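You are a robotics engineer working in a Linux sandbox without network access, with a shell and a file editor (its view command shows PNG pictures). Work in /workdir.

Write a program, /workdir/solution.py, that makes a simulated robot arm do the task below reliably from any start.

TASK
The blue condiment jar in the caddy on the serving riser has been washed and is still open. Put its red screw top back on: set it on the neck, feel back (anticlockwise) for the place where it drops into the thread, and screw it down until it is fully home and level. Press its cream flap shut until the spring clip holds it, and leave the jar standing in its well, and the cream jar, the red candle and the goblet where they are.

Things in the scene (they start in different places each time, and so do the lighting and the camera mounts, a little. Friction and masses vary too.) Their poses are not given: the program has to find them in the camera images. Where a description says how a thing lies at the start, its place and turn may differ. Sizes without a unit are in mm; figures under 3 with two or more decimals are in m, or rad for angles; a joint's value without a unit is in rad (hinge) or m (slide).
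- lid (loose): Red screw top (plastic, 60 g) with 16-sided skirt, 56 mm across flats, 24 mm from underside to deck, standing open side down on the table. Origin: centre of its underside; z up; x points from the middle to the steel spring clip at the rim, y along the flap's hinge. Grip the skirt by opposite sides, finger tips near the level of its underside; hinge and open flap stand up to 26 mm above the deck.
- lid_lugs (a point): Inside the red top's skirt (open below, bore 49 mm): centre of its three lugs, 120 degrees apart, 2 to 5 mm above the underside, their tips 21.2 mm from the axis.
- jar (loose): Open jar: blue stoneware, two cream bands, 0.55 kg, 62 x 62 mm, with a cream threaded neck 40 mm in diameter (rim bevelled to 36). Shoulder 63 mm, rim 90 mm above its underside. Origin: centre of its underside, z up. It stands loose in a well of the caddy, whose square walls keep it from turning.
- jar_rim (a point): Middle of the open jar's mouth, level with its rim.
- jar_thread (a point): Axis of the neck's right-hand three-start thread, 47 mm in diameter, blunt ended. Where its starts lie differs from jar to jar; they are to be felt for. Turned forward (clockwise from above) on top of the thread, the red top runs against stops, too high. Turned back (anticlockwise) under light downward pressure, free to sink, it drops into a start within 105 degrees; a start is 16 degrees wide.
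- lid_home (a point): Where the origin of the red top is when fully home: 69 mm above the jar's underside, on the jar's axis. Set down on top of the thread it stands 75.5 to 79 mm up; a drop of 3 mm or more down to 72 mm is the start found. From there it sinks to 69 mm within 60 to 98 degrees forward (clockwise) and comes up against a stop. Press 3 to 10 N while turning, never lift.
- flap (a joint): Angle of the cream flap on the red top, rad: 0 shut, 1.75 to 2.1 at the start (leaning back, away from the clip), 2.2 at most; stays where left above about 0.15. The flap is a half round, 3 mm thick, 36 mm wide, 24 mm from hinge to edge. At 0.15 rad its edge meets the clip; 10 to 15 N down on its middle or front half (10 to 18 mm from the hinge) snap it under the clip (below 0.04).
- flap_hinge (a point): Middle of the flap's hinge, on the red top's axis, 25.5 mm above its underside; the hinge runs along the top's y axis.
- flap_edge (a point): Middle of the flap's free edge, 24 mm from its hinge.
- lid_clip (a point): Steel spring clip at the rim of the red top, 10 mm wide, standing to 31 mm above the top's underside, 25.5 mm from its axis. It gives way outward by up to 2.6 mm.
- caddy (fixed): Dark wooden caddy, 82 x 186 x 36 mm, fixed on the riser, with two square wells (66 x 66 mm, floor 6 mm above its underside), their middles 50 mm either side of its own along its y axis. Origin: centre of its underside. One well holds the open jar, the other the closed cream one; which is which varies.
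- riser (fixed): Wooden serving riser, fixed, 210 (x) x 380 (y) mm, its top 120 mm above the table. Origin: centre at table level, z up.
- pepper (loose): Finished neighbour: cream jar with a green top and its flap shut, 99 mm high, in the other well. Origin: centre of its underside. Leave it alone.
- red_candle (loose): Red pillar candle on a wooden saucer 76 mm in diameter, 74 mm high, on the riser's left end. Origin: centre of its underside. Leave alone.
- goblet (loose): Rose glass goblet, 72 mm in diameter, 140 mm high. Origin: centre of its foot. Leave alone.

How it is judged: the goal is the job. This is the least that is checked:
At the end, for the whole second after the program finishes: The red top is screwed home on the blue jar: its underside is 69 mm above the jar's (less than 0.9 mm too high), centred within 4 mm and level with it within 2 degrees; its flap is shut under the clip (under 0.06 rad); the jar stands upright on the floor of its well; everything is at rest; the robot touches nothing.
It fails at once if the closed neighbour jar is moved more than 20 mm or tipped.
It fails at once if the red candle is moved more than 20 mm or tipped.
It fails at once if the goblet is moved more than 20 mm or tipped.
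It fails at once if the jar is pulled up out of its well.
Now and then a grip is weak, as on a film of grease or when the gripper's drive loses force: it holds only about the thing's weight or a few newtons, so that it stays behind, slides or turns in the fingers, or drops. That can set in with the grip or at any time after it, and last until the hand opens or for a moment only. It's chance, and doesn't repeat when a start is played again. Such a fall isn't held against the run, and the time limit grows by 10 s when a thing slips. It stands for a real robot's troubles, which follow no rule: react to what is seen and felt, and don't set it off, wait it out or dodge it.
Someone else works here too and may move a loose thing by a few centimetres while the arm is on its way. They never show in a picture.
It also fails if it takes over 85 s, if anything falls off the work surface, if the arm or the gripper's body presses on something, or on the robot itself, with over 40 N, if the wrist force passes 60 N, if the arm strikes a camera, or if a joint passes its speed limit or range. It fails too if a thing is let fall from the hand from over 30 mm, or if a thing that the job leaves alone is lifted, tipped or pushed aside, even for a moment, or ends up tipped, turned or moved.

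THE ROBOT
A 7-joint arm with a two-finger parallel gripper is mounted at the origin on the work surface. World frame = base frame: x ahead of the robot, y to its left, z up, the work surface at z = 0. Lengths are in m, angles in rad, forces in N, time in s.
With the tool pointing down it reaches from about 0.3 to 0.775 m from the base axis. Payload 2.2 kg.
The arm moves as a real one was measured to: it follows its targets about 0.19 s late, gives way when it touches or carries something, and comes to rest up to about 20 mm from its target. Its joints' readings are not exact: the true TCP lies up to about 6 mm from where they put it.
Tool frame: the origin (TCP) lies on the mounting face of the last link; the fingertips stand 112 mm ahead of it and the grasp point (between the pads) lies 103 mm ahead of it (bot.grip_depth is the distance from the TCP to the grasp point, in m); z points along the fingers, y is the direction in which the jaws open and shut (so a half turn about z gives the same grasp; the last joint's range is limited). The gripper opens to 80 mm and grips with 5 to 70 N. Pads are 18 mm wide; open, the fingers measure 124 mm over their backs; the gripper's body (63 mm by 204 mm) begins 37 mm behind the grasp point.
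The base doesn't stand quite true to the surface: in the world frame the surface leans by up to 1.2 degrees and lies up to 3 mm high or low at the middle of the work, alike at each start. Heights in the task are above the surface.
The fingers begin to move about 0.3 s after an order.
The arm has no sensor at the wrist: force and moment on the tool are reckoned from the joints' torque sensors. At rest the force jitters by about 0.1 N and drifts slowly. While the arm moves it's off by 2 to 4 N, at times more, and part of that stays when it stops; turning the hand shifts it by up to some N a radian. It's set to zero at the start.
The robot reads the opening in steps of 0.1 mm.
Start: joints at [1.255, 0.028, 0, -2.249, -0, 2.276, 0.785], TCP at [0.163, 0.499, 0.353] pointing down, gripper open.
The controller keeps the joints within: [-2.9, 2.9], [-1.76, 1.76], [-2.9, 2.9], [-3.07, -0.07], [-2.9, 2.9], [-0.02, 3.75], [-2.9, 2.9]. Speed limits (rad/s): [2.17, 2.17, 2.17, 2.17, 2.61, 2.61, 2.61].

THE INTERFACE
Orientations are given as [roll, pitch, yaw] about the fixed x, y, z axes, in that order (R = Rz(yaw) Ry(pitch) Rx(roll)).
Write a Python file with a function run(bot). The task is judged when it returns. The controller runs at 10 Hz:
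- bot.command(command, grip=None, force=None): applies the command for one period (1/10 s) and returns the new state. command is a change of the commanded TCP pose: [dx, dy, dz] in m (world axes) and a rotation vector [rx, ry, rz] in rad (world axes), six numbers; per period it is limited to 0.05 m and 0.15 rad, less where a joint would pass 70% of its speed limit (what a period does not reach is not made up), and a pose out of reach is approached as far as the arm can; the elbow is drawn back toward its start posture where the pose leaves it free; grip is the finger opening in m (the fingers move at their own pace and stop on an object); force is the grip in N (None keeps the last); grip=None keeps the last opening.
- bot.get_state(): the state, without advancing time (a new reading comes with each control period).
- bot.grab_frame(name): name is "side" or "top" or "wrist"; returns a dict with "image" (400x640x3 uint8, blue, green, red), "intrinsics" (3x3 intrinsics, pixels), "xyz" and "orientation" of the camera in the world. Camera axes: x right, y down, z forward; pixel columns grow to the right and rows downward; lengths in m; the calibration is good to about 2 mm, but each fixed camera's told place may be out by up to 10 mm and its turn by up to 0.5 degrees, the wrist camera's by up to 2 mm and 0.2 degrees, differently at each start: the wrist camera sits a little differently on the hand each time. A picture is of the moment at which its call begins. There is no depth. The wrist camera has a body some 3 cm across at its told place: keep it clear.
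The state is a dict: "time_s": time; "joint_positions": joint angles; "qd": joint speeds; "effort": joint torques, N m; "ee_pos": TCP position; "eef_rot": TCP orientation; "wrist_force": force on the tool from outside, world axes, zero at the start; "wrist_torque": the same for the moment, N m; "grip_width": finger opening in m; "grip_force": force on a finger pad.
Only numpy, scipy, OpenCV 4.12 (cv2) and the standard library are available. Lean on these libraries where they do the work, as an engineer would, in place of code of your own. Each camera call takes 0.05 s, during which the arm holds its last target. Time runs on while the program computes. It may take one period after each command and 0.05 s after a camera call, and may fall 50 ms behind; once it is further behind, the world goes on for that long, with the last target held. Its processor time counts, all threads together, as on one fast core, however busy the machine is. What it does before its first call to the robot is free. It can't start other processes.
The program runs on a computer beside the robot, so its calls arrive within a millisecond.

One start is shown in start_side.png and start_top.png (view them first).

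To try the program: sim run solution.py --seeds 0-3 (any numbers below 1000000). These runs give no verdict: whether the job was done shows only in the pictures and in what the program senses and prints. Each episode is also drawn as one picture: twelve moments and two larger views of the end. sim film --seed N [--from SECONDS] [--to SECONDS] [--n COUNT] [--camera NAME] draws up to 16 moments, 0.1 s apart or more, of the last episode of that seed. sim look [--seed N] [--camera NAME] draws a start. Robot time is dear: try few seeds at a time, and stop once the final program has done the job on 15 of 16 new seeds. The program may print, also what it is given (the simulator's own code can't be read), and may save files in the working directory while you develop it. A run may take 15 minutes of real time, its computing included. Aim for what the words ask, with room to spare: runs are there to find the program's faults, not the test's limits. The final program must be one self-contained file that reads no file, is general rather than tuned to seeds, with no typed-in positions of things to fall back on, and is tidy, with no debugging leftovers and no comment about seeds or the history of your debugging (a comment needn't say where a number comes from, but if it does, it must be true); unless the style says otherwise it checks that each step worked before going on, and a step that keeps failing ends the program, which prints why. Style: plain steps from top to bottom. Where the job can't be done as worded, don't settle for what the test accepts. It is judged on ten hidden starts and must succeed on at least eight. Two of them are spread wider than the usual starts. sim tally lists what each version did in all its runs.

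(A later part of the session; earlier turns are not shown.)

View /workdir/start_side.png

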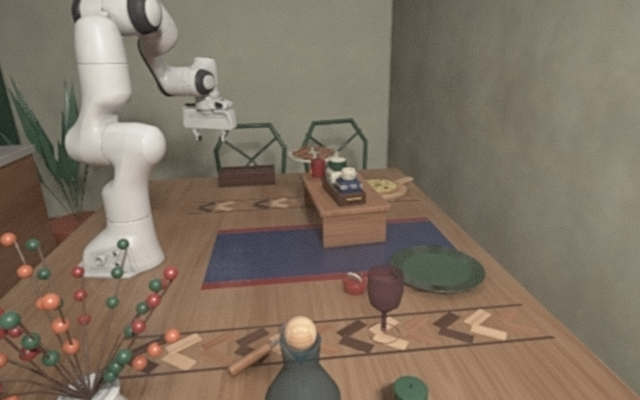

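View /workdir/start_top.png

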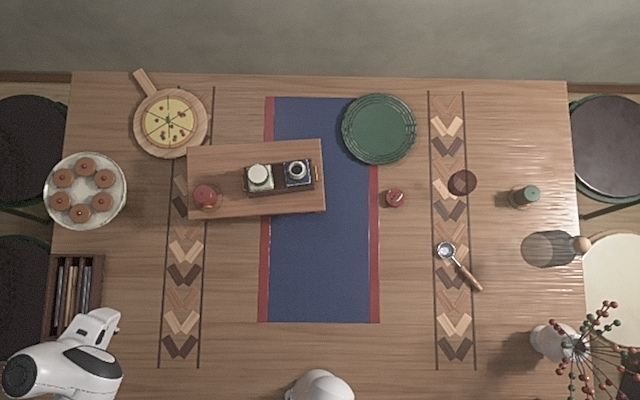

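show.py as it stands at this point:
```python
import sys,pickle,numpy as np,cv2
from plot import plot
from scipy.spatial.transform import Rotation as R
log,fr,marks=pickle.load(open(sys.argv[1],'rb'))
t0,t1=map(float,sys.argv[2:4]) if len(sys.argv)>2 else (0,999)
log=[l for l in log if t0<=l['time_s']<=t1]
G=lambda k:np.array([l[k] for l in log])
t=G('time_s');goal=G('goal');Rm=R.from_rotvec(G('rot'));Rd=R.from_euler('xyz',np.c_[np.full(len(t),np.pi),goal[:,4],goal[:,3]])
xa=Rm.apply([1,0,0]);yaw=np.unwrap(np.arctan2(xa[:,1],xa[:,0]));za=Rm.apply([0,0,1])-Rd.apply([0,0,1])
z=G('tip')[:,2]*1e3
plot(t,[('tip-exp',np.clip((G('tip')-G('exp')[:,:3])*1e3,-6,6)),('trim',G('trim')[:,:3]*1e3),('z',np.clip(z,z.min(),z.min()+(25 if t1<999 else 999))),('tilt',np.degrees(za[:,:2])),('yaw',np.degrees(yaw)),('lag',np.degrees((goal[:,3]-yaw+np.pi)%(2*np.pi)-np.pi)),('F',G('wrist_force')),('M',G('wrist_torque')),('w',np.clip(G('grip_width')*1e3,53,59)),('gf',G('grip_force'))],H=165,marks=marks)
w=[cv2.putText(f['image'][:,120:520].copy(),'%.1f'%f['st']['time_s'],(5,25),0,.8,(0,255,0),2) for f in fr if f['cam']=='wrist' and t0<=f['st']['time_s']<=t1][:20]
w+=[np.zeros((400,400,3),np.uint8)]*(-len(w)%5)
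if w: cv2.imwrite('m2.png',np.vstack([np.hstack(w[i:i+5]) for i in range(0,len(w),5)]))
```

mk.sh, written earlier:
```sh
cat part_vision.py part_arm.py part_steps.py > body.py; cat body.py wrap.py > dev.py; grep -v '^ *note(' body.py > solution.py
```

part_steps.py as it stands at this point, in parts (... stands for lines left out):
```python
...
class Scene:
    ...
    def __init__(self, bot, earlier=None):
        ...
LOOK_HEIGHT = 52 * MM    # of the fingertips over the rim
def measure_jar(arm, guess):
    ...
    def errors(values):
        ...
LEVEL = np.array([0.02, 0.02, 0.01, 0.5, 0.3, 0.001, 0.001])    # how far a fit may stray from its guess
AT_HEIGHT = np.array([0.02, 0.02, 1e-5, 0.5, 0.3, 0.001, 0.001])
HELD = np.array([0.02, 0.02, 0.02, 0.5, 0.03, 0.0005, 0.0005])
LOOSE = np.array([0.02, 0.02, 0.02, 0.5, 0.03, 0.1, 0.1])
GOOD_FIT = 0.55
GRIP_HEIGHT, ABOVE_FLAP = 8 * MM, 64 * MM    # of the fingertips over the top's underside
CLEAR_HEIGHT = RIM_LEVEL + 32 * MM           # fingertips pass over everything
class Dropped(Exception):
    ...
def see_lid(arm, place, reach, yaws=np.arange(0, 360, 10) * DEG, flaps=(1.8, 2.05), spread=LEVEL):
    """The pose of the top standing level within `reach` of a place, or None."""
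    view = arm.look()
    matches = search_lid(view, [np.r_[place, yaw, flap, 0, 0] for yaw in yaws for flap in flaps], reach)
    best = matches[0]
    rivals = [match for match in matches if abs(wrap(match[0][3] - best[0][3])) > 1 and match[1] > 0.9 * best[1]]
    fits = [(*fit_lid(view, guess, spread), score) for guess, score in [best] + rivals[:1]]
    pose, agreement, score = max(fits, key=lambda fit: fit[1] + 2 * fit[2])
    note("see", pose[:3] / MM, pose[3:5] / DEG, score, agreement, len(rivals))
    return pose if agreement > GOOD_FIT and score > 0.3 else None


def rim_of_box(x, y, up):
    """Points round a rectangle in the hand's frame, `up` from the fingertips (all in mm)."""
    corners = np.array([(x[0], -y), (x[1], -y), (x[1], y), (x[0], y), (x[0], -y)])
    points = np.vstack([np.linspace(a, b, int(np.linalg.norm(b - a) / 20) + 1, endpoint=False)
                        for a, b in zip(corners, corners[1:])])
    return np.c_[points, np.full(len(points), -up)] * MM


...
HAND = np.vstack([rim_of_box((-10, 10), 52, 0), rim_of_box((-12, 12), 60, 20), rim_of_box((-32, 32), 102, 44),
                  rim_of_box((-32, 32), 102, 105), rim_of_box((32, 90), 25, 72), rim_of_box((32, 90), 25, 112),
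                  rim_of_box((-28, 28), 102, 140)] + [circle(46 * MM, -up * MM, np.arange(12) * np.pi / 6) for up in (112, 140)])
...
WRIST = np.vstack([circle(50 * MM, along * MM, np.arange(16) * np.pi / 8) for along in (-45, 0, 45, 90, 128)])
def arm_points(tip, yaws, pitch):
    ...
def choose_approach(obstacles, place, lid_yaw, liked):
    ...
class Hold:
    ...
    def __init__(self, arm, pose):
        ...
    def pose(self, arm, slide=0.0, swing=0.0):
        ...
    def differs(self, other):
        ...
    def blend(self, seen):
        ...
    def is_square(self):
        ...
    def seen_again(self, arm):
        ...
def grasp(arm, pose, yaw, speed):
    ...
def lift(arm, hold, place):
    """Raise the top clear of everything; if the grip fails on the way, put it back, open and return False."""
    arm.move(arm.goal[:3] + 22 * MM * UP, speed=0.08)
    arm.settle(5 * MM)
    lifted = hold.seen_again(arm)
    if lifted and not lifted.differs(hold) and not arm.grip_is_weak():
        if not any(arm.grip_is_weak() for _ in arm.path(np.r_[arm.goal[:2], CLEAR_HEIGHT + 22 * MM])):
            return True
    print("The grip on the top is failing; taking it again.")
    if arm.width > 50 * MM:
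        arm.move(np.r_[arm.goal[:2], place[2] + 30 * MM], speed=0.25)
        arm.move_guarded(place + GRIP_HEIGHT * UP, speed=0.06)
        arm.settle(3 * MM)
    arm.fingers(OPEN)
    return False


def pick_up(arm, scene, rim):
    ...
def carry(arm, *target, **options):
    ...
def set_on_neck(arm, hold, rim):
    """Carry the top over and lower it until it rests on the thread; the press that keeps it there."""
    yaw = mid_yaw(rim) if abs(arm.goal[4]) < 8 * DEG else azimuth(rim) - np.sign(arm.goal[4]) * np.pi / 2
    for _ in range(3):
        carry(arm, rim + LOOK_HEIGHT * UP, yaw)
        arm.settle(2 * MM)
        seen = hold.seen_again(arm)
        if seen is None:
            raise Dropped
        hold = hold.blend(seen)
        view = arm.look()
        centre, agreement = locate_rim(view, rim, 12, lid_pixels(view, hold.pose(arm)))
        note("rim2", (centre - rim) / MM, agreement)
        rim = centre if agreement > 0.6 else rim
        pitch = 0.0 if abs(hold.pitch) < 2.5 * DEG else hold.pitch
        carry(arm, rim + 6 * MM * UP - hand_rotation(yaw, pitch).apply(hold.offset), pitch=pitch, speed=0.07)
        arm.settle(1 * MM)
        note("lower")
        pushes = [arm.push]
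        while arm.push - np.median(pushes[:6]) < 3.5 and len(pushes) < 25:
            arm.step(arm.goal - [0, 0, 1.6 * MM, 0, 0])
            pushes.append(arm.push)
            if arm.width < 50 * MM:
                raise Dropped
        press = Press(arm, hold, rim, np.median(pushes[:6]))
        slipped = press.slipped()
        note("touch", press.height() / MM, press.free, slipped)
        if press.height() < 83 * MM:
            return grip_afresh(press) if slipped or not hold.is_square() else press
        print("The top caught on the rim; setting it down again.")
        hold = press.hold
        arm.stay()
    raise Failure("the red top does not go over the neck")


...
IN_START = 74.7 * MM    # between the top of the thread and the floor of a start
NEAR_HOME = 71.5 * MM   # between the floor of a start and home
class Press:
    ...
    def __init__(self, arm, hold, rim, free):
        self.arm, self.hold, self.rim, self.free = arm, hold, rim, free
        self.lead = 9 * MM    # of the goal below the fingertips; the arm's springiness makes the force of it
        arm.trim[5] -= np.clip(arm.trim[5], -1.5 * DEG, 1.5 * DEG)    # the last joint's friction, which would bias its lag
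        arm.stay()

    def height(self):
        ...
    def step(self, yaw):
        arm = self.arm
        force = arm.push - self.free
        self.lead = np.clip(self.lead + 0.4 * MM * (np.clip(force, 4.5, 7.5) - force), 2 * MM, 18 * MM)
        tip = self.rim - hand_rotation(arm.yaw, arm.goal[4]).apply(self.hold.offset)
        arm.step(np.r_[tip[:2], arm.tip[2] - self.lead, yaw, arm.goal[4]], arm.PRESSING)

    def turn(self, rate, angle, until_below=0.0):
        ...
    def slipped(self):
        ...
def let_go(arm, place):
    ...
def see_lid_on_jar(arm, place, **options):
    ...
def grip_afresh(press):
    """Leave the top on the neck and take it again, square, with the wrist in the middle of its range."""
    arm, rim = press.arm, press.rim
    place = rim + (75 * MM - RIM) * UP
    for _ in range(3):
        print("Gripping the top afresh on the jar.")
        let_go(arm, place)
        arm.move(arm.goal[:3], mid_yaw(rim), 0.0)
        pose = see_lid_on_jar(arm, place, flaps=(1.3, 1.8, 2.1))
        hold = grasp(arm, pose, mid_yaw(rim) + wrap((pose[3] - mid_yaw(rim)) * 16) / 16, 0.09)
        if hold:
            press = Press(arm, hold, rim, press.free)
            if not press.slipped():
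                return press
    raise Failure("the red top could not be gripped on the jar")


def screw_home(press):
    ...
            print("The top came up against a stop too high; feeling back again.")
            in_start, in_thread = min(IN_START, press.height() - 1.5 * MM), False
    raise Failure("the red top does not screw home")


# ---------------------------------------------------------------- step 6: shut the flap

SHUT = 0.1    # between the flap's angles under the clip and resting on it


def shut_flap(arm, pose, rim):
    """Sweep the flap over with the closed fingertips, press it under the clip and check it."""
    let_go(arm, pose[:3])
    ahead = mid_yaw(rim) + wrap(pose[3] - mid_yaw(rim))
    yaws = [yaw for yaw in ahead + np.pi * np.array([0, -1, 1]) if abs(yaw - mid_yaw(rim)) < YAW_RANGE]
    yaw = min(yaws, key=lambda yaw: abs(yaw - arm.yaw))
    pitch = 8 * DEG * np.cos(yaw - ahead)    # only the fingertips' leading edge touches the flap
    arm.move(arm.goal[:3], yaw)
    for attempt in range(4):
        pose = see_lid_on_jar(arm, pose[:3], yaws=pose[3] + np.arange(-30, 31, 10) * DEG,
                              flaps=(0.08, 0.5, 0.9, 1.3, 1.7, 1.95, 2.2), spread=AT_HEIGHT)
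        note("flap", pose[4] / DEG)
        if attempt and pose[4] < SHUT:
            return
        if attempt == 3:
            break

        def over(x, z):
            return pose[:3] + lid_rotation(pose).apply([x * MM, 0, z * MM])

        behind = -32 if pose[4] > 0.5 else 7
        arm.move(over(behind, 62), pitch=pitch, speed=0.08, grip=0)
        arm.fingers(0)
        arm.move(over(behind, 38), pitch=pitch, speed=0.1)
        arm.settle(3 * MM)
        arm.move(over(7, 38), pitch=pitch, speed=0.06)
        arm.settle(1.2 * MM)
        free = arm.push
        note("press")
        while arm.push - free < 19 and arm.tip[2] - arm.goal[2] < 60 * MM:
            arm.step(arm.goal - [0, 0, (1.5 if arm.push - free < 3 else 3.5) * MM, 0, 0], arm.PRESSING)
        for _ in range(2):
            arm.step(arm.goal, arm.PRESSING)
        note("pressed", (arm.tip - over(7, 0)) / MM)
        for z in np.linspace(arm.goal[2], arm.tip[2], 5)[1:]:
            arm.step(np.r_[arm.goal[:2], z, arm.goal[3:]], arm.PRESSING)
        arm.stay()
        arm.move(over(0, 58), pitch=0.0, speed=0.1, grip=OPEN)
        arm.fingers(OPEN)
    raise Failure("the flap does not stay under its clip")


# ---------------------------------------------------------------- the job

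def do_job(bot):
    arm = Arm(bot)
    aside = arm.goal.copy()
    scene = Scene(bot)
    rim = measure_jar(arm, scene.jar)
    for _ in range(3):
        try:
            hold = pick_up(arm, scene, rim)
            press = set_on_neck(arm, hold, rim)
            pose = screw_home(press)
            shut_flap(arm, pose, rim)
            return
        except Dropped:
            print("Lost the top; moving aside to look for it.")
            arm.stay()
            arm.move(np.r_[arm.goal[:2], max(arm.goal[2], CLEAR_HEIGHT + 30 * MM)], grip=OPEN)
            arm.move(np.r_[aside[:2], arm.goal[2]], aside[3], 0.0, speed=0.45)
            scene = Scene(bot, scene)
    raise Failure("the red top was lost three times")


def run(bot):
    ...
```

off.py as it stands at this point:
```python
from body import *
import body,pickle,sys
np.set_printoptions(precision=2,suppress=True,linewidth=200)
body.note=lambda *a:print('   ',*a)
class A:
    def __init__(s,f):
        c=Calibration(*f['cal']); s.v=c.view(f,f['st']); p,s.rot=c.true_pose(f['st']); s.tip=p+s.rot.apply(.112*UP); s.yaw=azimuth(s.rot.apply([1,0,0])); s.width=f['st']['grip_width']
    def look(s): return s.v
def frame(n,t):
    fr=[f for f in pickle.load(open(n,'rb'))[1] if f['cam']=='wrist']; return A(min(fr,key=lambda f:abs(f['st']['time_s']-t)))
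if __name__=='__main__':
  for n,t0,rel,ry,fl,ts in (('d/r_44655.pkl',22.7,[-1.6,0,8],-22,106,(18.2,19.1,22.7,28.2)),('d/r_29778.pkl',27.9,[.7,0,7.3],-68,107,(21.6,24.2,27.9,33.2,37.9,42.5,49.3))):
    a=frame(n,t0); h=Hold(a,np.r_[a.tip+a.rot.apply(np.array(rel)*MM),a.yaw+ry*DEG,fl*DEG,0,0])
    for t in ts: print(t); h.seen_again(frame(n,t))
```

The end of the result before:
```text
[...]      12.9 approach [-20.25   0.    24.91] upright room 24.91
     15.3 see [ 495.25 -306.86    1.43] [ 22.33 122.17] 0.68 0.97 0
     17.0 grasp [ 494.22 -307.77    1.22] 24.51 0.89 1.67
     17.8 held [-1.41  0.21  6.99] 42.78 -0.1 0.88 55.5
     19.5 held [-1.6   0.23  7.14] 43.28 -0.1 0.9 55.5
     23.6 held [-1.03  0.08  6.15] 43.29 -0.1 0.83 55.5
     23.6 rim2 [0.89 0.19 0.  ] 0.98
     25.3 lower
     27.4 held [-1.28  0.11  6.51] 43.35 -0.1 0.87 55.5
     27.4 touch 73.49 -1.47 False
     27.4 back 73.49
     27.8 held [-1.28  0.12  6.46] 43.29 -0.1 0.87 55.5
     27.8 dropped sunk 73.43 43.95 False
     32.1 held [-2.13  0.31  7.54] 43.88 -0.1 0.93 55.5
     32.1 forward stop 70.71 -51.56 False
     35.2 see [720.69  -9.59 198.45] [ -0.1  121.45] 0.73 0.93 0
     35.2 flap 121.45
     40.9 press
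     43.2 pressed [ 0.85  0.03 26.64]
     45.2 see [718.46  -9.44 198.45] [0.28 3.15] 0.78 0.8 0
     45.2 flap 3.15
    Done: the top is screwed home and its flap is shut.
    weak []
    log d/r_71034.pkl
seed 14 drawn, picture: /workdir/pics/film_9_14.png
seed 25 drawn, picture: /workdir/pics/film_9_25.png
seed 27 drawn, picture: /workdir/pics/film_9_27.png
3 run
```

```bash
cd /workdir; python3 show.py d/r_29778.pkl 30 70; cp m.png m3.png; cp m2.png m4.png;  python3 show.py d/r_91843.pkl 10 54
```

View /workdir/m4.png

View /workdir/m.png

View /workdir/m2.png

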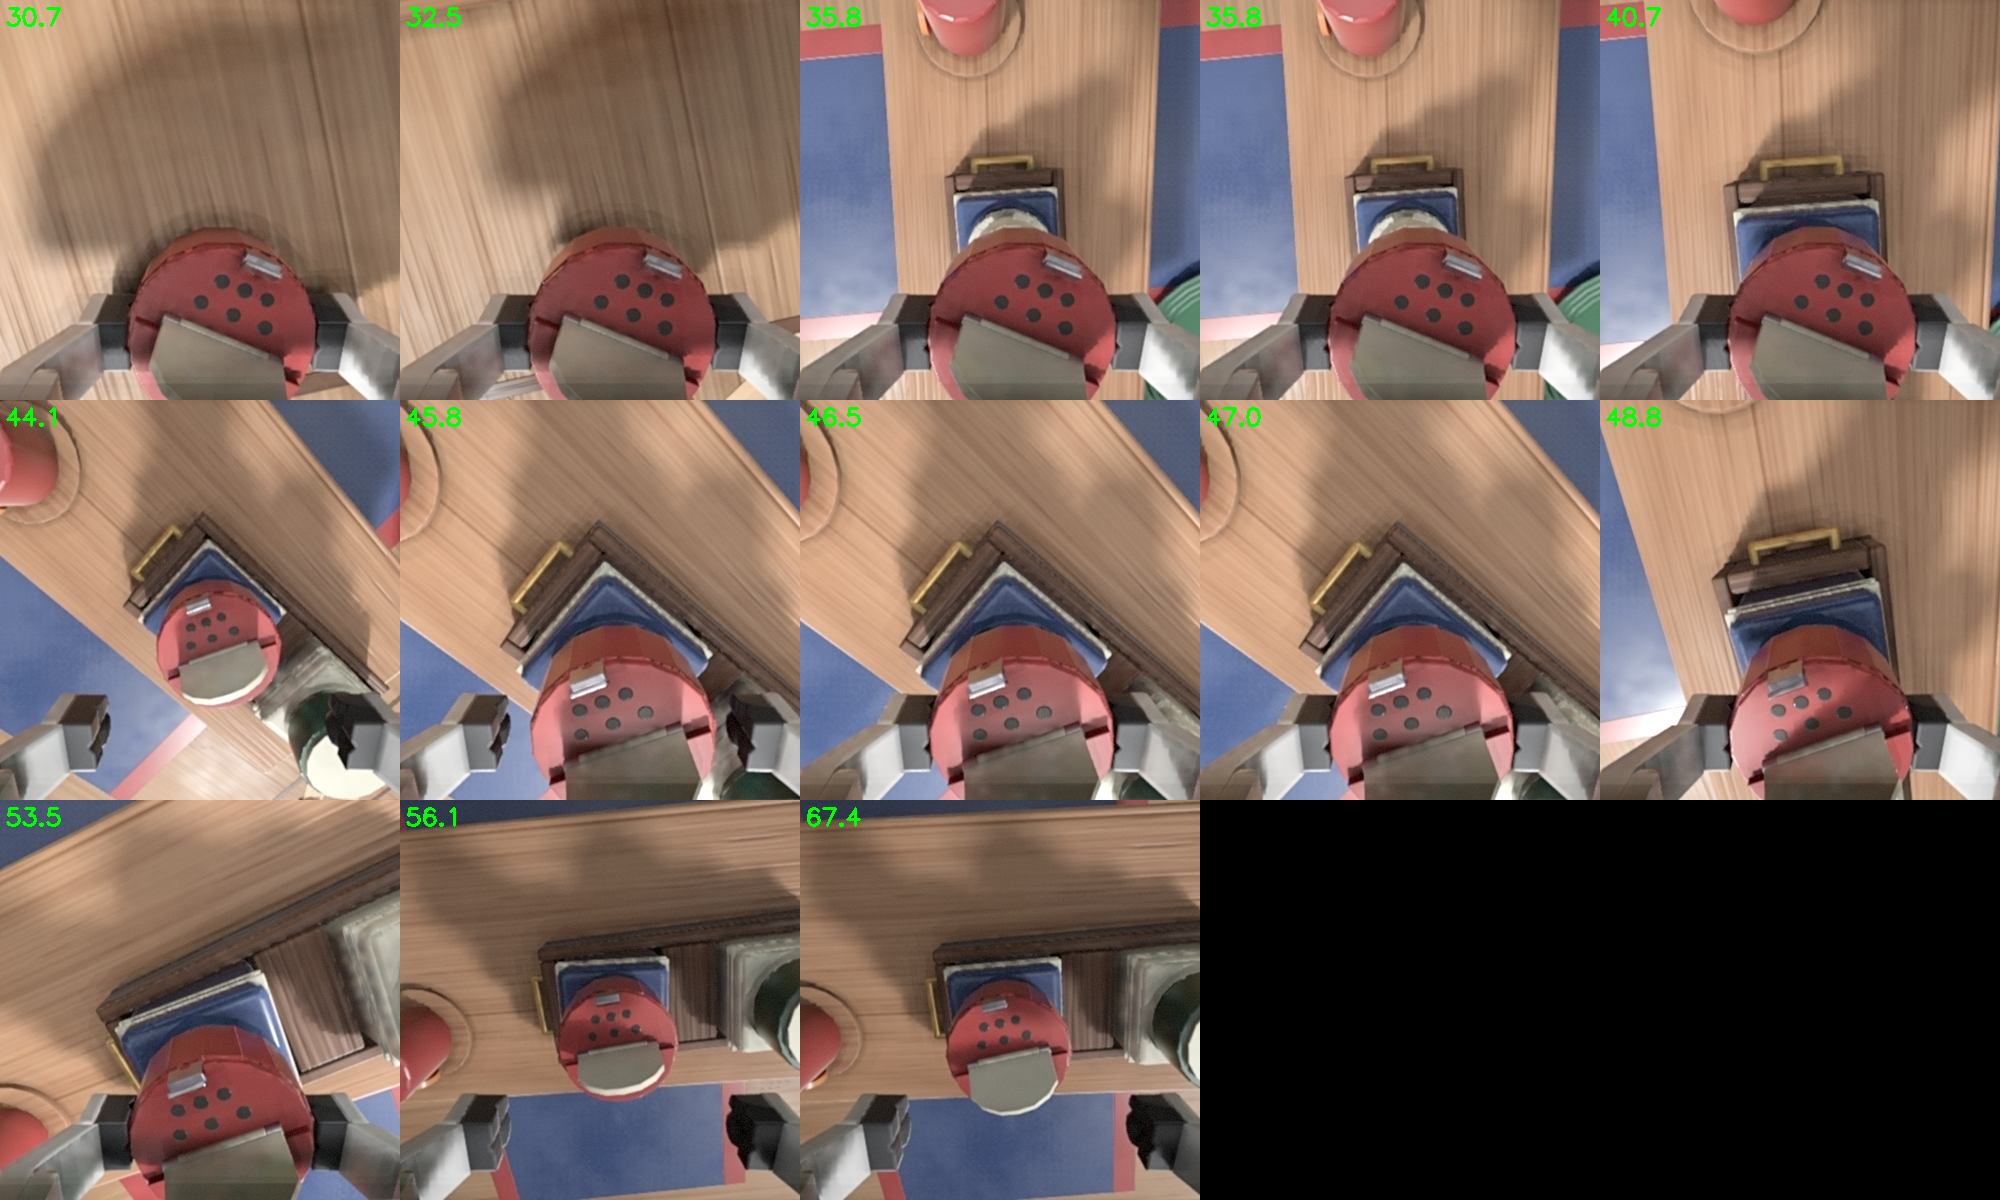

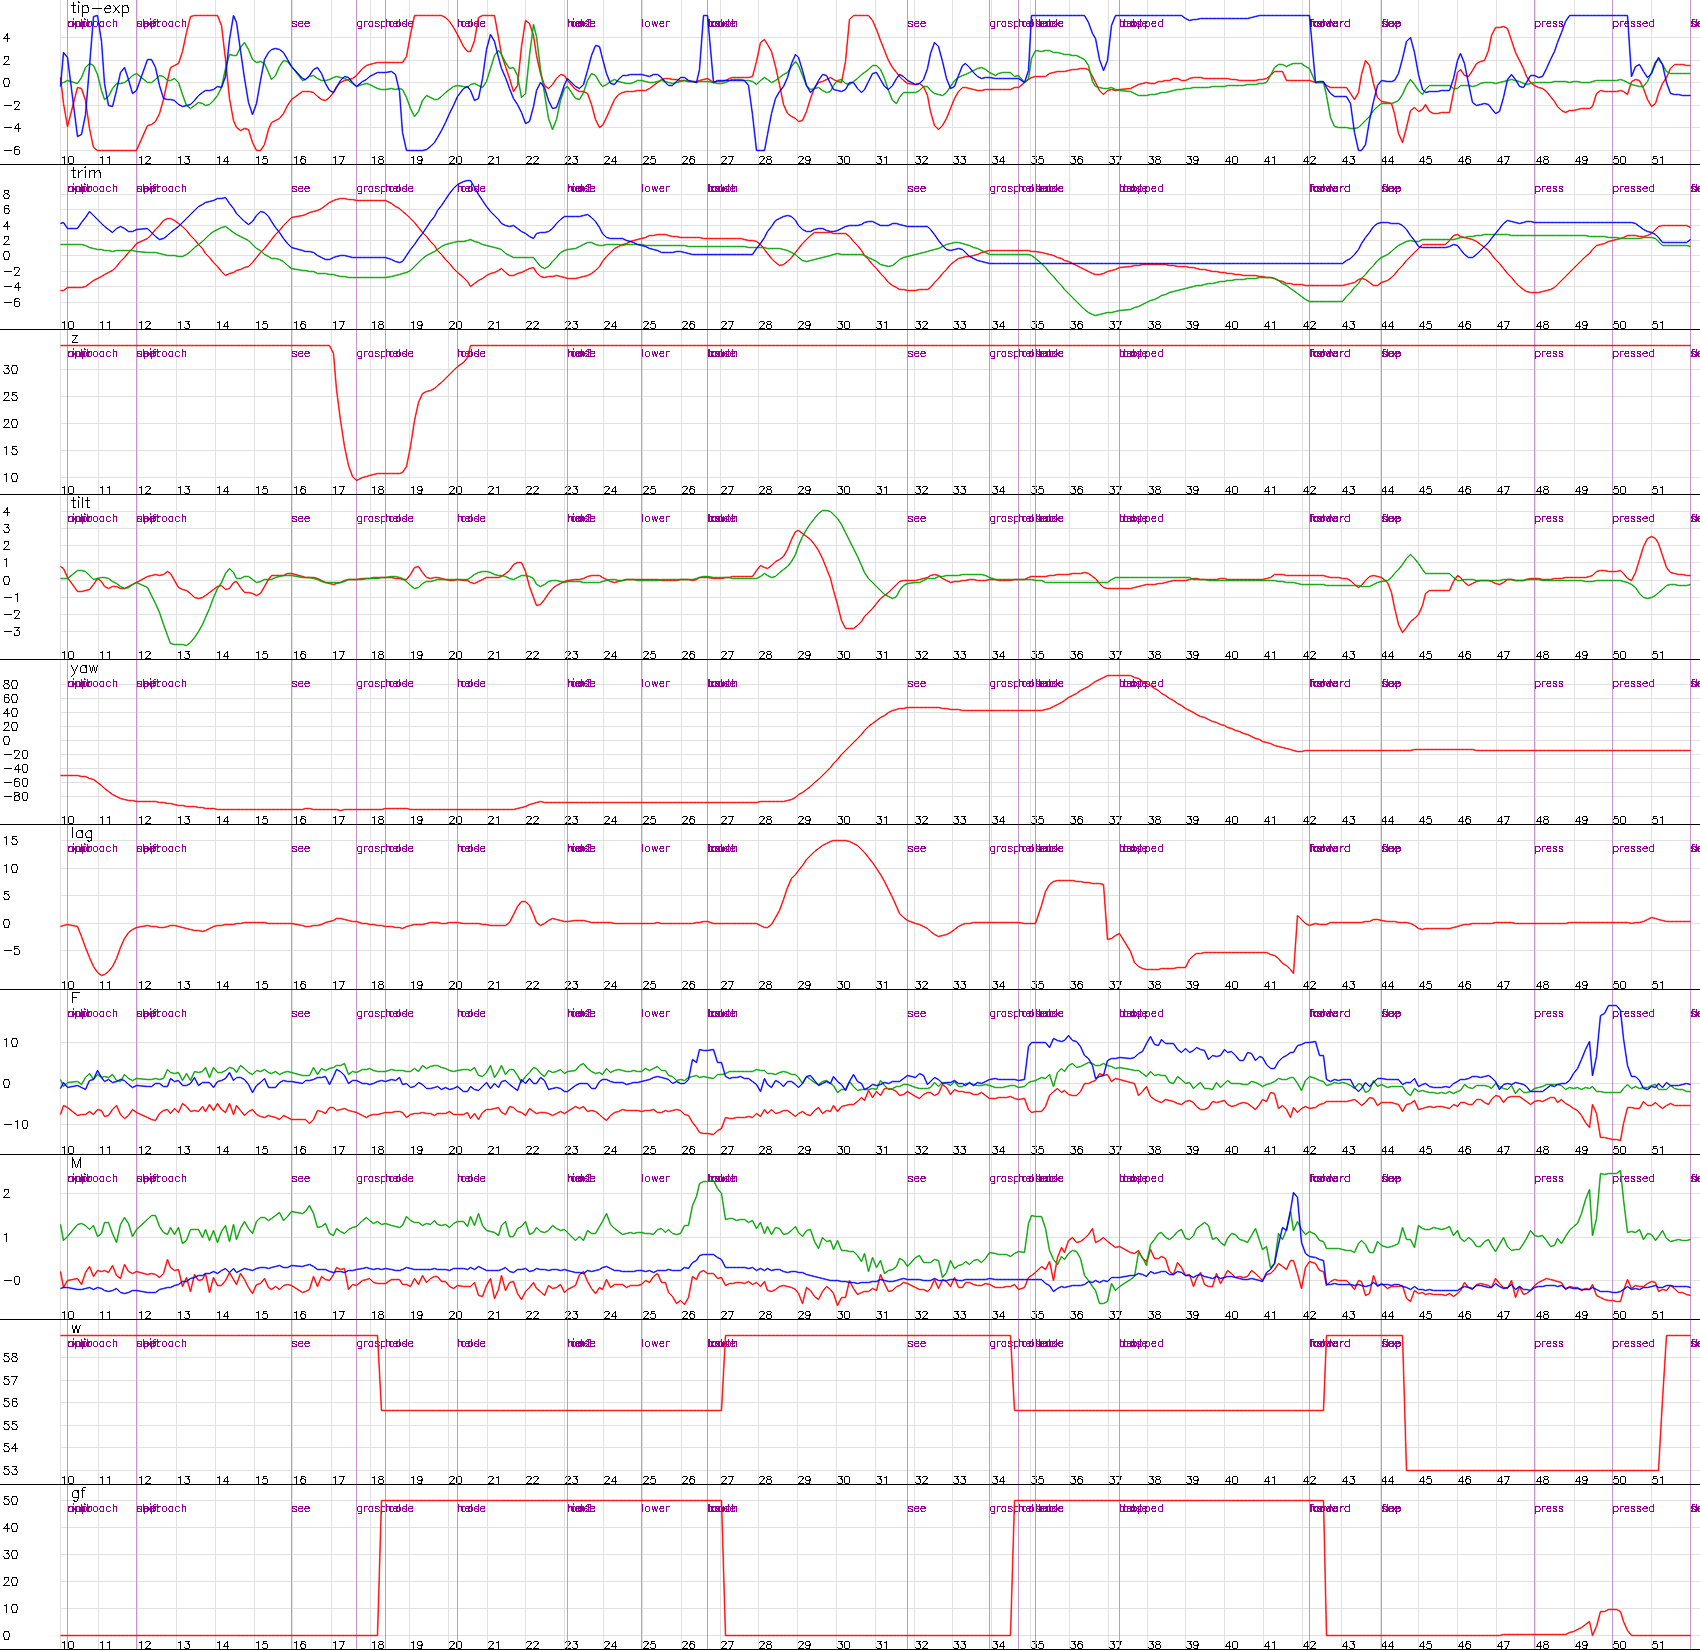

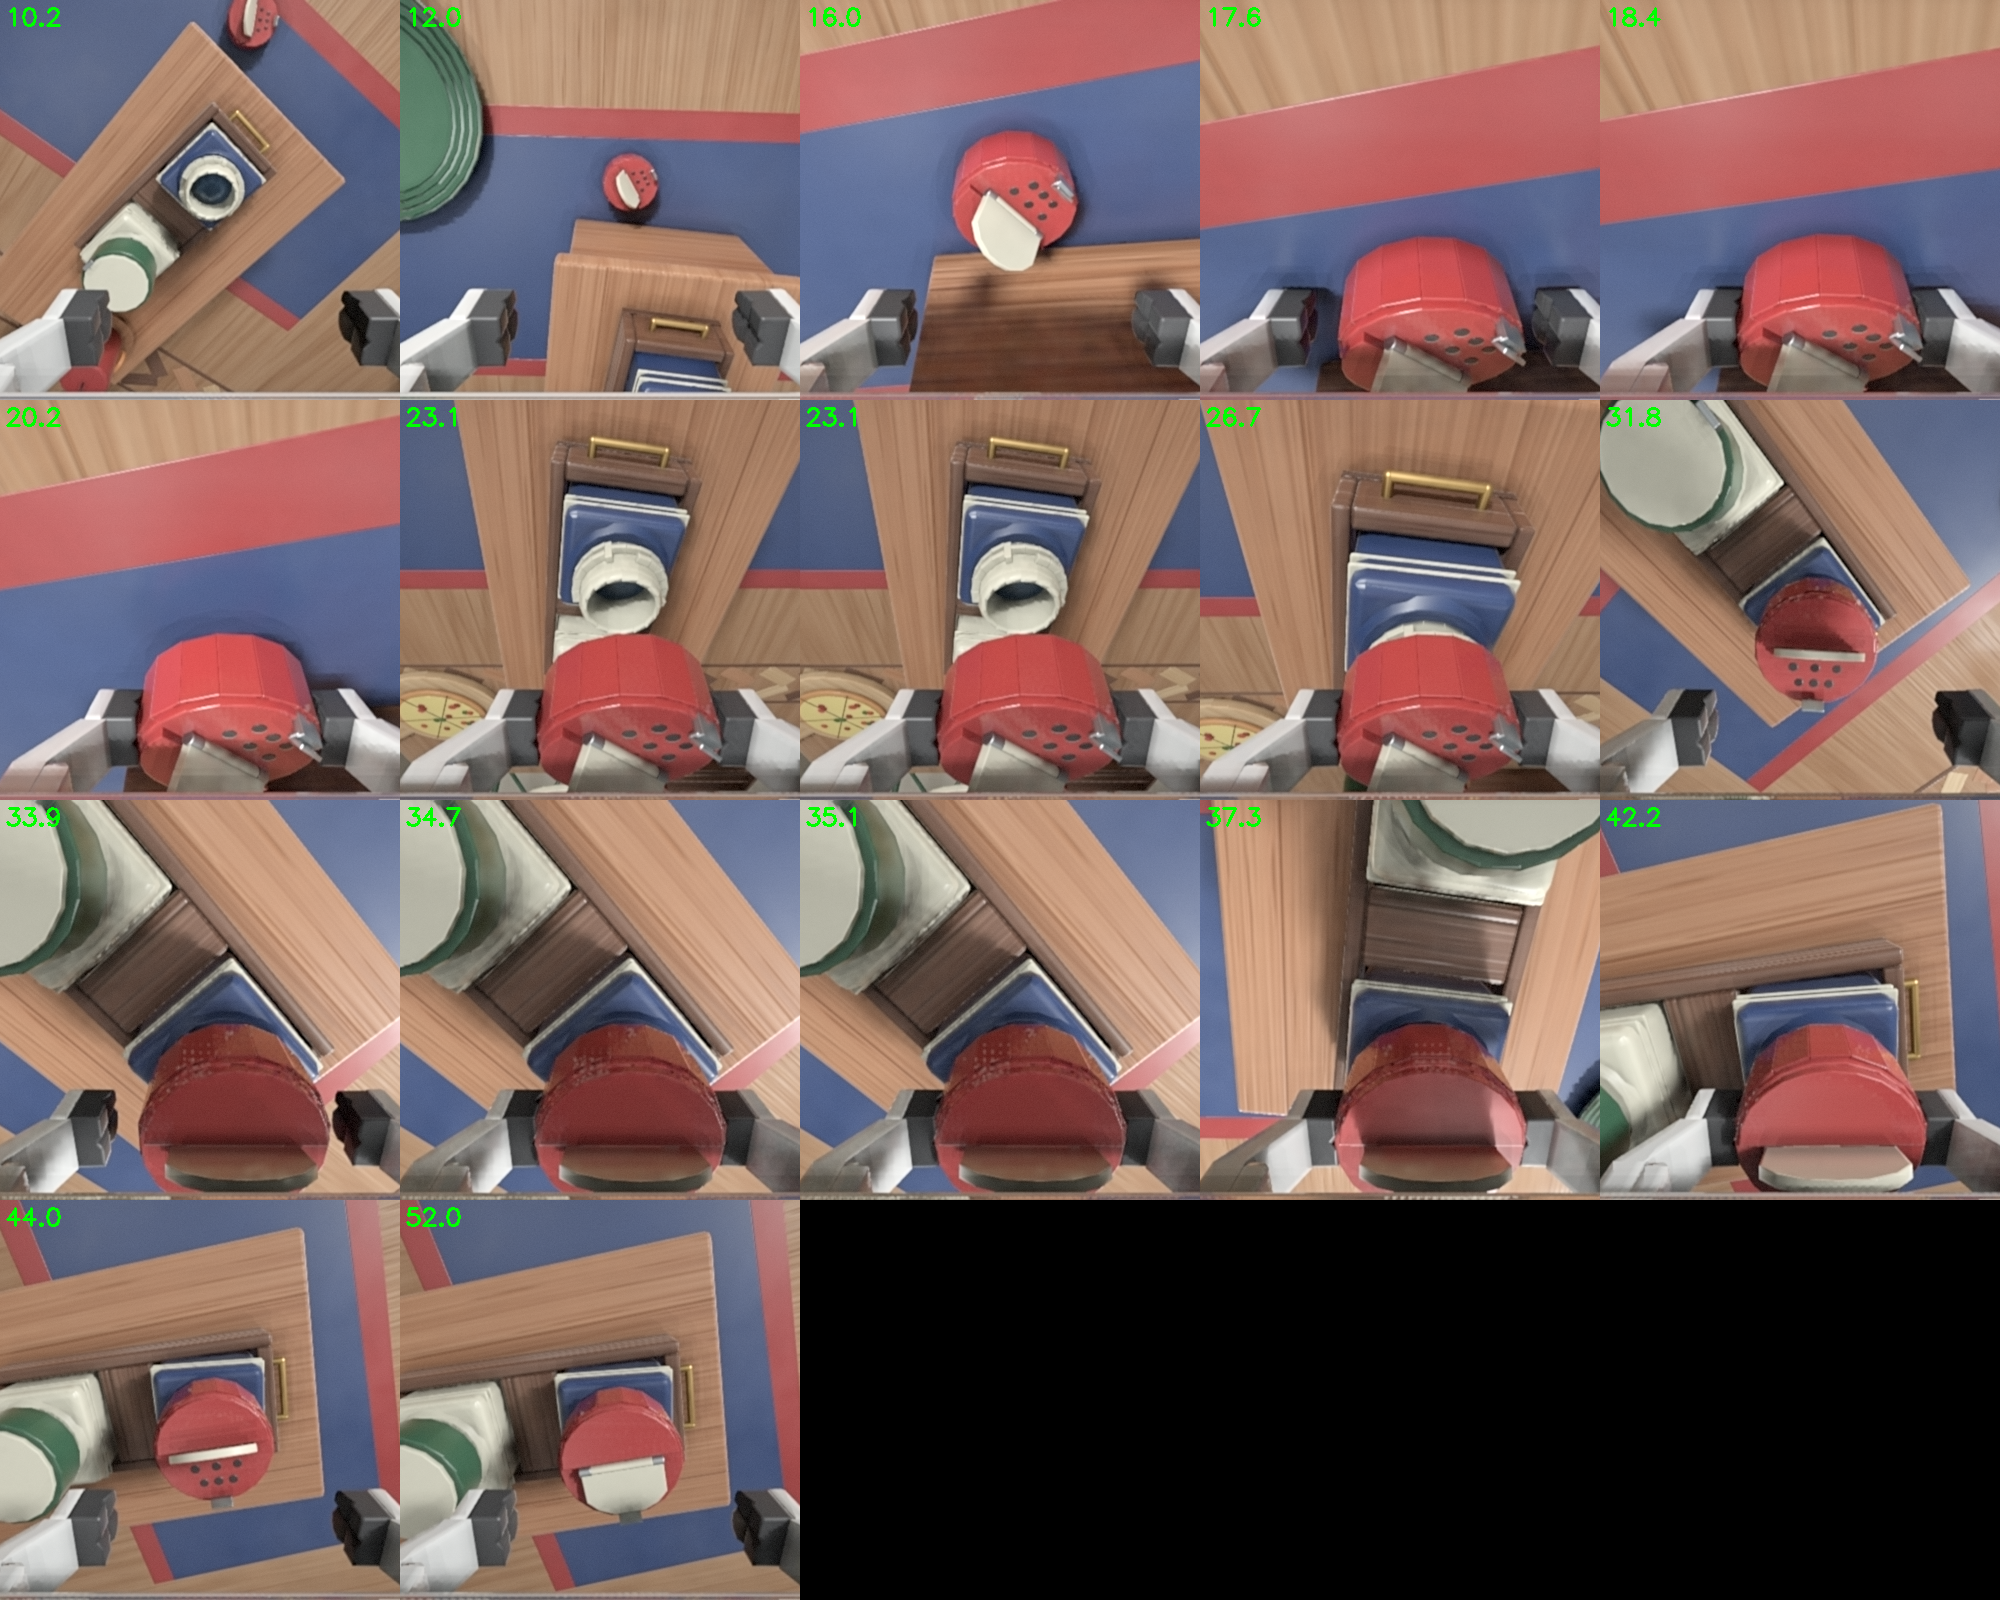

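```bash
cd /workdir; python3 - <<'E'
def sub(s,a,b):
    assert s.count(a)==1,(s.count(a),a); return s.replace(a,b)
s=open('part_vision.py').read()
s=s.rstrip('\n')+'''


def holes_found(view, pose):
    """Positive if the shaker holes show where this pose would have them in sight, negative if they do not."""
    pixels = lid_pixels(view, pose)
    holes = pixels[np.array(PARTS[1:FLAP_PART])]
    centres = holes.mean(axis=1, keepdims=True)
    probes = np.hstack([centres, centres + 1.8 * (holes - centres)]).astype(np.float32)
    red = cv2.remap(redness(view), probes, None, cv2.INTER_LINEAR)
    contrast = (1 - red[:, 0] / np.median(red[:, 1:], axis=1).clip(10)).clip(0, 0.6)
    return np.sum((contrast - 0.22)[outside(pixels[PARTS[FLAP_PART]], centres[:, 0], 2)])


'''
open('part_vision.py','w').write(s)
s=open('part_steps.py').read()
a=s.index("    matches = search_lid(view, [np.r_[place, yaw"); b=s.index("def rim_of_box")
s=s[:a]+'''    guess, score = search_lid(view, [np.r_[place, yaw, flap, 0, 0] for yaw in yaws for flap in flaps], reach)[0]
    pose, agreement = fit_lid(view, guess, spread)
    mirrored = np.r_[pose[:3], pose[3] + np.pi, np.pi - pose[4], pose[5:]]    # has the same outline
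    note("holes", holes_found(view, pose), holes_found(view, mirrored))
    if mirrored[4] < 2.45 and holes_found(view, mirrored) > holes_found(view, pose):
        pose, agreement = fit_lid(view, mirrored, spread)
    note("see", pose[:3] / MM, pose[3:5] / DEG, score, agreement)
    return pose if agreement > GOOD_FIT and score > 0.3 else None


'''+s[b:]
s=sub(s,"""speed=0.08)
    arm.settle(5 * MM)
    lifted""","""speed=0.07)
    arm.settle(12 * MM)
    lifted""")
s=sub(s,"""        self.lead = 9 * MM ""","""        self.axis = hold.pose(arm)[:3]
        self.lead = 7 * MM """)
s=sub(s,"0.4 * MM * (np.clip(force, 4.5, 7.5) - force), 2 * MM, 18 * MM)","0.5 * MM * (np.clip(force, 4.5, 7) - force), 0, 18 * MM)")
s=sub(s,"""        tip = self.rim - hand_rotation(arm.yaw""","""        self.axis += 0.1 * (self.hold.pose(arm)[:3] - self.axis)    # gives way sideways to the jar in its well
        tip = self.axis - hand_rotation(arm.yaw""")
s=sub(s,"flaps=(1.3, 1.8, 2.1))","flaps=(1.55, 1.8, 2.05))")
open('part_steps.py','w').write(s)
E
sh mk.sh; python3 - <<'E'
from off import *
for n,ts in (('d/r_29778.pkl',((17.4,0),(44.1,.205),(56.1,.199),(67.4,.199))),('d/r_91843.pkl',((12,0.002),(16,.002),(31.8,.204),(44,.198))),('d/r_71034.pkl',((12.9,0),(15.3,.001),(35.2,.198)))):
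    for t,z in ts:
        a=frame(n,t); print(n,t)
        for fl in ((1.3,),(1.9,)): see_lid(a,np.r_[a.tip[:2],z],.05,flaps=fl)
for n in ('d/r_29778.pkl','d/r_91843.pkl','d/r_71034.pkl','d/r_44655.pkl'):
    log,fr,m=pickle.load(open(n,'rb'))
    t0=[t for t,k in m if k=='press'][0];t1=[t for t,k in m if k=='pressed'][0]
    L=[l for l in log if t0<=l['time_s']<=t1]; print(n,[(round(l['wrist_force'][2]-L[0]['wrist_force'][2]),round(float(l['tip'][2]-L[-1]['tip'][2])*1e3,1)) for l in L])
E
```

```text
d/r_29778.pkl 17.4
    holes 0.0 2.2800002
    see [ 551.68 -313.36    0.86] [413.34 107.7 ] 0.7164207100868225 0.9895287958115183
    holes 2.2800002 0.0
    see [ 551.69 -313.35    0.85] [ 53.38 107.7 ] 0.7069506645202637 0.9895287958115183
d/r_29778.pkl 44.1
    holes 0.0 2.2800002
    see [555.22 -33.84 207.44] [423.85 104.8 ] 0.7586409449577332 0.8984771573604061
    holes 2.2800002 0.0
    see [555.21 -33.84 207.42] [ 63.77 104.87] 0.7443865537643433 0.8934010152284264
d/r_29778.pkl 56.1
    holes 0.0 2.2800002
    see [553.89 -34.02 199.49] [363.29 105.36] 0.7464261054992676 0.93
    holes 2.2800002 0.0
    see [553.79 -34.02 199.36] [  3.38 105.35] 0.6781813502311707 0.94
d/r_29778.pkl 67.4
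    holes 0.0 2.2800002
    see [554.57 -32.8  198.13] [368.64 127.03] 0.773646891117096 0.9060773480662984
    holes 2.2800002 0.0
    see [554.62 -32.79 198.2 ] [  8.66 126.69] 0.7184655070304871 0.9171270718232044
d/r_91843.pkl 12
    holes -0.44 -0.8146968
    see [ 525.35 -112.11    3.98] [33.37 63.3 ] 0.6455917954444885 0.8795180722891566
    holes -0.8445879 -0.44
    see [ 525.38 -112.24    4.49] [393.15  63.19] 0.6098698973655701 0.9156626506024096
d/r_91843.pkl 16
    holes 0.0 2.2800002
    see [ 525.75 -112.71    1.9 ] [213.72 116.78] 0.8430941104888916 0.9664804469273743
    holes 2.2800002 0.0
    see [ 525.75 -112.72    1.92] [213.67 116.67] 0.7472848296165466 0.9664804469273743
d/r_91843.pkl 31.8
    holes 0.0 -1.32
    see [495.9  -35.86 188.88] [271.56  80.18] 0.46154528856277466 0.3017241379310345
    holes 2.2800002 -1.151854
    see [501.34  15.2  204.21] [222.73 115.77] 0.646730899810791 0.9395604395604396
d/r_91843.pkl 44
    holes 0.0 -0.119999945
    see [479.21  10.73 203.  ] [175.55  73.58] 0.4945594072341919 0.2
    holes 2.2800002 -1.244099
    see [501.29  15.26 196.31] [175.11 114.84] 0.6612281203269958 0.9832402234636871
d/r_71034.pkl 12.9
    holes 0.0 -0.54235446
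    see [ 495.13 -306.54    0.21] [202.58  56.61] 0.6673675179481506 0.9315068493150684
    holes -0.5418753 0.0
    see [ 495.22 -306.54    0.28] [202.43  55.95] 0.5112034678459167 0.9315068493150684
d/r_71034.pkl 15.3
    holes 0.0 2.2800002
    see [ 495.24 -306.85    1.4 ] [382.31 122.29] 0.7030394077301025 0.9655172413793104
    holes 2.2800002 0.0
    see [ 495.26 -306.87    1.47] [ 22.33 122.08] 0.642693817615509 0.9655172413793104
d/r_71034.pkl 35.2
    holes 0.0 2.2800002
    see [720.04  -9.4  197.18] [359.7  123.93] 0.774250328540802 0.9371428571428572
    holes 2.2800002 0.0
    see [719.95  -9.41 197.11] [ -0.2  123.39] 0.7060961127281189 0.9310344827586207
d/r_29778.pkl [(0, 7.4), (0, 7.4), (0, 7.4), (0, 7.4), (1, 7.4), (1, 7.3), (2, 7.3), (2, 7.2), (3, 7.2), (3, 7.1), (4, 7.1), (5, 7.0), (6, 6.9), (8, 6.7), (11, 6.4), (13, 6.1), (14, 5.9), (15, 5.1), (17, 4.1), (17, 2.9), (20, 1.8), (19, 0.7), (19, 0.0)]
d/r_91843.pkl [(0, 9.0), (0, 8.9), (0, 8.7), (1, 8.4), (2, 7.7), (1, 6.8), (2, 6.1), (2, 5.5), (2, 5.1), (3, 4.7), (4, 4.4), (6, 4.2), (8, 3.9), (10, 3.4), (12, 3.2), (4, 1.9), (9, 0.5), (19, 0.1), (19, 0.1), (21, 0.0), (21, 0.0)]
d/r_71034.pkl [(0, 11.1), (0, 11.1), (0, 11.1), (0, 10.9), (-1, 10.0), (-1, 8.8), (-1, 7.6), (0, 6.3), (1, 4.9), (4, 4.3), (5, 4.0), (7, 3.4), (8, 3.3), (16, 0.6), (14, 0.6), (12, 0.6), (13, 0.5), (14, 0.4), (16, 0.3), (17, 0.3), (19, 0.2), (20, 0.1), (21, 0.0), (21, 0.0)]
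d/r_44655.pkl [(0, 12.3), (0, 12.3), (0, 12.3), (0, 12.2), (0, 11.8), (1, 10.9), (1, 10.1), (1, 9.5), (1, 8.9), (2, 7.9), (2, 6.4), (2, 4.8), (4, 4.4), (5, 4.3), (7, 3.9), (7, 3.4), (9, 3.1), (3, 2.9), (14, 0.4), (16, 0.3), (17, 0.2), (18, 0.2), (20, 0.1), (21, 0.0), (21, 0.0)]
```

```bash
cd /workdir; python3 - <<'E'
s=open('part_steps.py').read()
a=s.index('SHUT = 0.1'); b=s.index('# ---------------------------------------------------------------- the job')
s=s[:a]+'''def press_flap(arm, pose, pitch):
    """Sweep the flap over with the closed fingertips and press it down; whether it was felt to snap."""

    def over(x, z):
        return pose[:3] + lid_rotation(pose).apply([x * MM, 0, z * MM])

    behind = -32 if pose[4] > 0.5 else 7
    arm.move(over(behind, 62), pitch=pitch, speed=0.07, grip=0)
    arm.fingers(0)
    arm.move(over(behind, 39), speed=0.1)
    arm.settle(4 * MM)
    arm.move(over(7, 38), speed=0.06)    # the fingertips' leading edge is now 16 mm from the hinge
    arm.settle(1.5 * MM)
    free, on_clip = arm.push, None
    note("press")
    while arm.push - free < 19 and arm.tip[2] - arm.goal[2] < 60 * MM:
        arm.step(arm.goal - [0, 0, (2 if arm.push - free < 3 else 3.5) * MM, 0, 0], arm.PRESSING)
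        if on_clip is None and arm.push - free > 6:
            on_clip = arm.tip[2]
    arm.step(arm.goal, arm.PRESSING)
    snapped = on_clip is not None and on_clip - arm.tip[2] > 2 * MM
    note("pressed", (arm.tip - over(7, 0)) / MM, ((on_clip or 0) - arm.tip[2]) / MM)
    for z in np.linspace(arm.goal[2], arm.tip[2], 5)[1:]:
        arm.step(np.r_[arm.goal[:2], z, arm.goal[3:]], arm.PRESSING)
    arm.stay()
    arm.move(over(0, 58), pitch=0.0, speed=0.1, grip=OPEN)
    arm.fingers(OPEN)
    return snapped


def shut_flap(arm, pose):
    """Let go of the top, then press its flap until the camera shows it under the clip."""
    let_go(arm, pose[:3])
    middle = mid_yaw(pose)
    yaws = middle + wrap(pose[3] - middle) + np.array([-np.pi, 0, np.pi])
    arm.move(arm.goal[:3], min(yaws[np.abs(yaws - middle) < YAW_RANGE], key=lambda yaw: abs(yaw - arm.yaw)))

    def look():
        return see_lid_on_jar(arm, pose[:3], yaws=pose[3] + np.arange(-30, 31, 10) * DEG,
                              flaps=(0.08, 0.5, 0.9, 1.3, 1.7, 1.95, 2.2), spread=AT_HEIGHT)

    pose = look()
    for _ in range(3):
        snapped = press_flap(arm, pose, 8 * DEG * np.cos(arm.yaw - pose[3]))    # tipped onto the leading edge
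        pose = look()
        note("flap", pose[4] / DEG, snapped)
        if pose[4] < (0.14 if snapped else 0.09):    # resting on the clip it stands at 0.15
            return
        print("The flap is not under its clip; pressing again.")
    raise Failure("the flap does not stay under its clip")


'''+s[b:]
s=s.replace("shut_flap(arm, pose, rim)","shut_flap(arm, pose)")
open('part_steps.py','w').write(s)
E
sh mk.sh; cat > r.sh <<'E'
sim run ${2:-dev.py} --seeds $1 > out.txt; cat out.txt >> all.txt; grep -v -E ' (loose|rim|holes|held|lower|press)( |$)|drawn|weak \[\]' out.txt | sed -E 's/peaks \(.*limit\)//; s/(weak .{60}).*/\1/'
E
sh r.sh 100-103
```

```text
seed 100: ran (48.43 s, 0.33 s of it while the program computed)
  : {'wrist_N': 12.82, 'joint_speed': 0.48}
  printed:
     10.5 calib [640.45  49.18 218.52] [ 0.4  -1.31  0.82  0.07] [-0.29 -0.34] 0.98
     10.5 approach [33.75  0.   25.  ] upright room 25.0
     13.3 see [ 515.2  -233.32    2.52] [308.48 118.78] 0.57 0.84
     13.3 shift [ 8.45 13.18  2.52] error [ 6.67 -9.7 ]
     13.3 approach [39.13  0.   25.  ] upright room 25.0
     15.5 see [ 514.63 -232.51    1.78] [309.28 117.28] 0.69 0.99
     17.1 grasp [ 514.27 -232.93    2.78] 308.81 0.83 1.28
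     22.1 rim2 [0.23 0.55 0.  ] 1.0
     26.9 touch 80.97 -0.5 False
     26.9 back 80.97
     30.8 dropped sunk 73.81 154.94 False
     35.9 forward stop 71.15 42.37 False
     39.7 see [640.15  49.53 199.67] [-38.72 116.36] 0.68 0.88
     45.1 pressed [ 2.29 -0.2  26.7 ] 2.99
     47.1 see [640.81  49.34 199.67] [-36.98  -0.35] 0.84 0.93
     47.1 flap -0.35 True
    Done: the top is screwed home and its flap is shut.
    log d/r_37998.pkl
seed 101: ran (45.65 s, 0.35 s of it while the program computed)
  : {'wrist_N': 22.09, 'joint_speed': 0.45}
  printed:
     10.6 calib [664.79  35.57 218.21] [ 0.69 -1.41  0.77 -0.05] [-0.63 -0.68] 0.97
     10.6 approach [ 2.3  0.  25. ] upright room 25.0
     13.5 see [ 365.4  -348.44    2.21] [358.3   63.78] 0.6 0.73
     13.5 shift [ 5.79 -0.43  2.21] error [ 0.61 -6.01]
     13.5 approach [-2.15  0.   25.  ] upright room 25.0
     15.3 see [ 366.86 -348.11    2.67] [178.84 110.36] 0.66 0.85
     17.0 grasp [ 365.64 -348.63    0.94] 179.26 0.81 1.81
     22.9 rim2 [0.51 0.43 0.  ] 0.96
     26.6 touch 78.28 0.27 False
     26.6 back 78.28
     29.3 dropped sunk 73.72 112.14 False
     34.1 forward stop 70.81 4.15 False
     36.0 see [665.91  35.47 199.02] [-165.19  112.04] 0.7 0.85
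     42.2 pressed [-1.66 -0.12 27.39] 3.62
     44.2 see [667.2   35.94 199.02] [-164.29    3.37] 0.87 0.9
     44.2 flap 3.37 True
    Done: the top is screwed home and its flap is shut.
    log d/r_91098.pkl
seed 102: ran (43.94 s, 0.44 s of it while the program computed)
  : {'wrist_N': 21.72, 'joint_speed': 0.47}; upsets: ['lid was moved 26 mm at 12.0 s']
  printed:
     10.2 calib [516.05  64.65 216.85] [ 0.7  -1.71  0.75  0.21] [-1.96 -0.29] 0.96
     10.2 approach [ 7.11  0.   25.  ] upright room 25.0
     12.5 see [ 443.78 -188.09    0.85] [236.14  64.05] 0.51 0.89
     12.5 shift [-4.95 -7.35  0.85] error [-18.2    2.13]
     12.5 approach [10.52  0.   25.  ] upright room 25.0
     14.3 see [ 444.13 -187.85    1.01] [ 55.6  114.24] 0.65 0.89
     15.9 grasp [ 443.65 -189.3     0.94] 57.34 0.86 1.17
     21.3 rim2 [-0.09  0.34  0.  ] 1.0
     24.7 touch 79.24 -0.17 False
     24.7 back 79.24
     26.6 dropped sunk 73.61 94.69 False
     31.3 forward stop 71.04 -9.92 False
     34.4 see [516.36  65.35 197.88] [ 44.98 112.78] 0.72 0.97
     40.6 pressed [ 1.49  0.84 29.44] 3.67
     42.6 see [516.06  64.93 197.88] [46.08  3.41] 0.84 0.85
     42.6 flap 3.41 True
    Done: the top is screwed home and its flap is shut.
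    log d/r_79243.pkl
seed 103: ran (24.75 s, 0.5 s of it while the program computed)
  : {'wrist_N': 2.05, 'joint_speed': 0.52}; upsets: ['lid was moved 18 mm at 11.6 s']
  printed:
     10.6 calib [564.1  -99.74 217.62] [ 0.5  -1.78  0.62 -0.21] [-0.63 -1.39] 0.94
     10.6 approach [-65.18  22.    12.81] upright room -13.0
     11.9 see [ 604.71 -251.93    1.62] [316.09  57.99] 0.52 0.8
     11.9 shift [  4.1  -18.74   1.62] error [ -1.43 -23.22]
     11.9 approach [ 88.87 -16.    21.67] upright room -18.78
     16.9 see [ 604.57 -255.57   -0.53] [137.02 119.73] 0.7 0.94
     19.0 grasp [ 604.24 -255.63    0.81] 137.42 0.91 0.96
    Stopped: the jar's neck is hidden
    log d/r_57529.pkl
4 run
```

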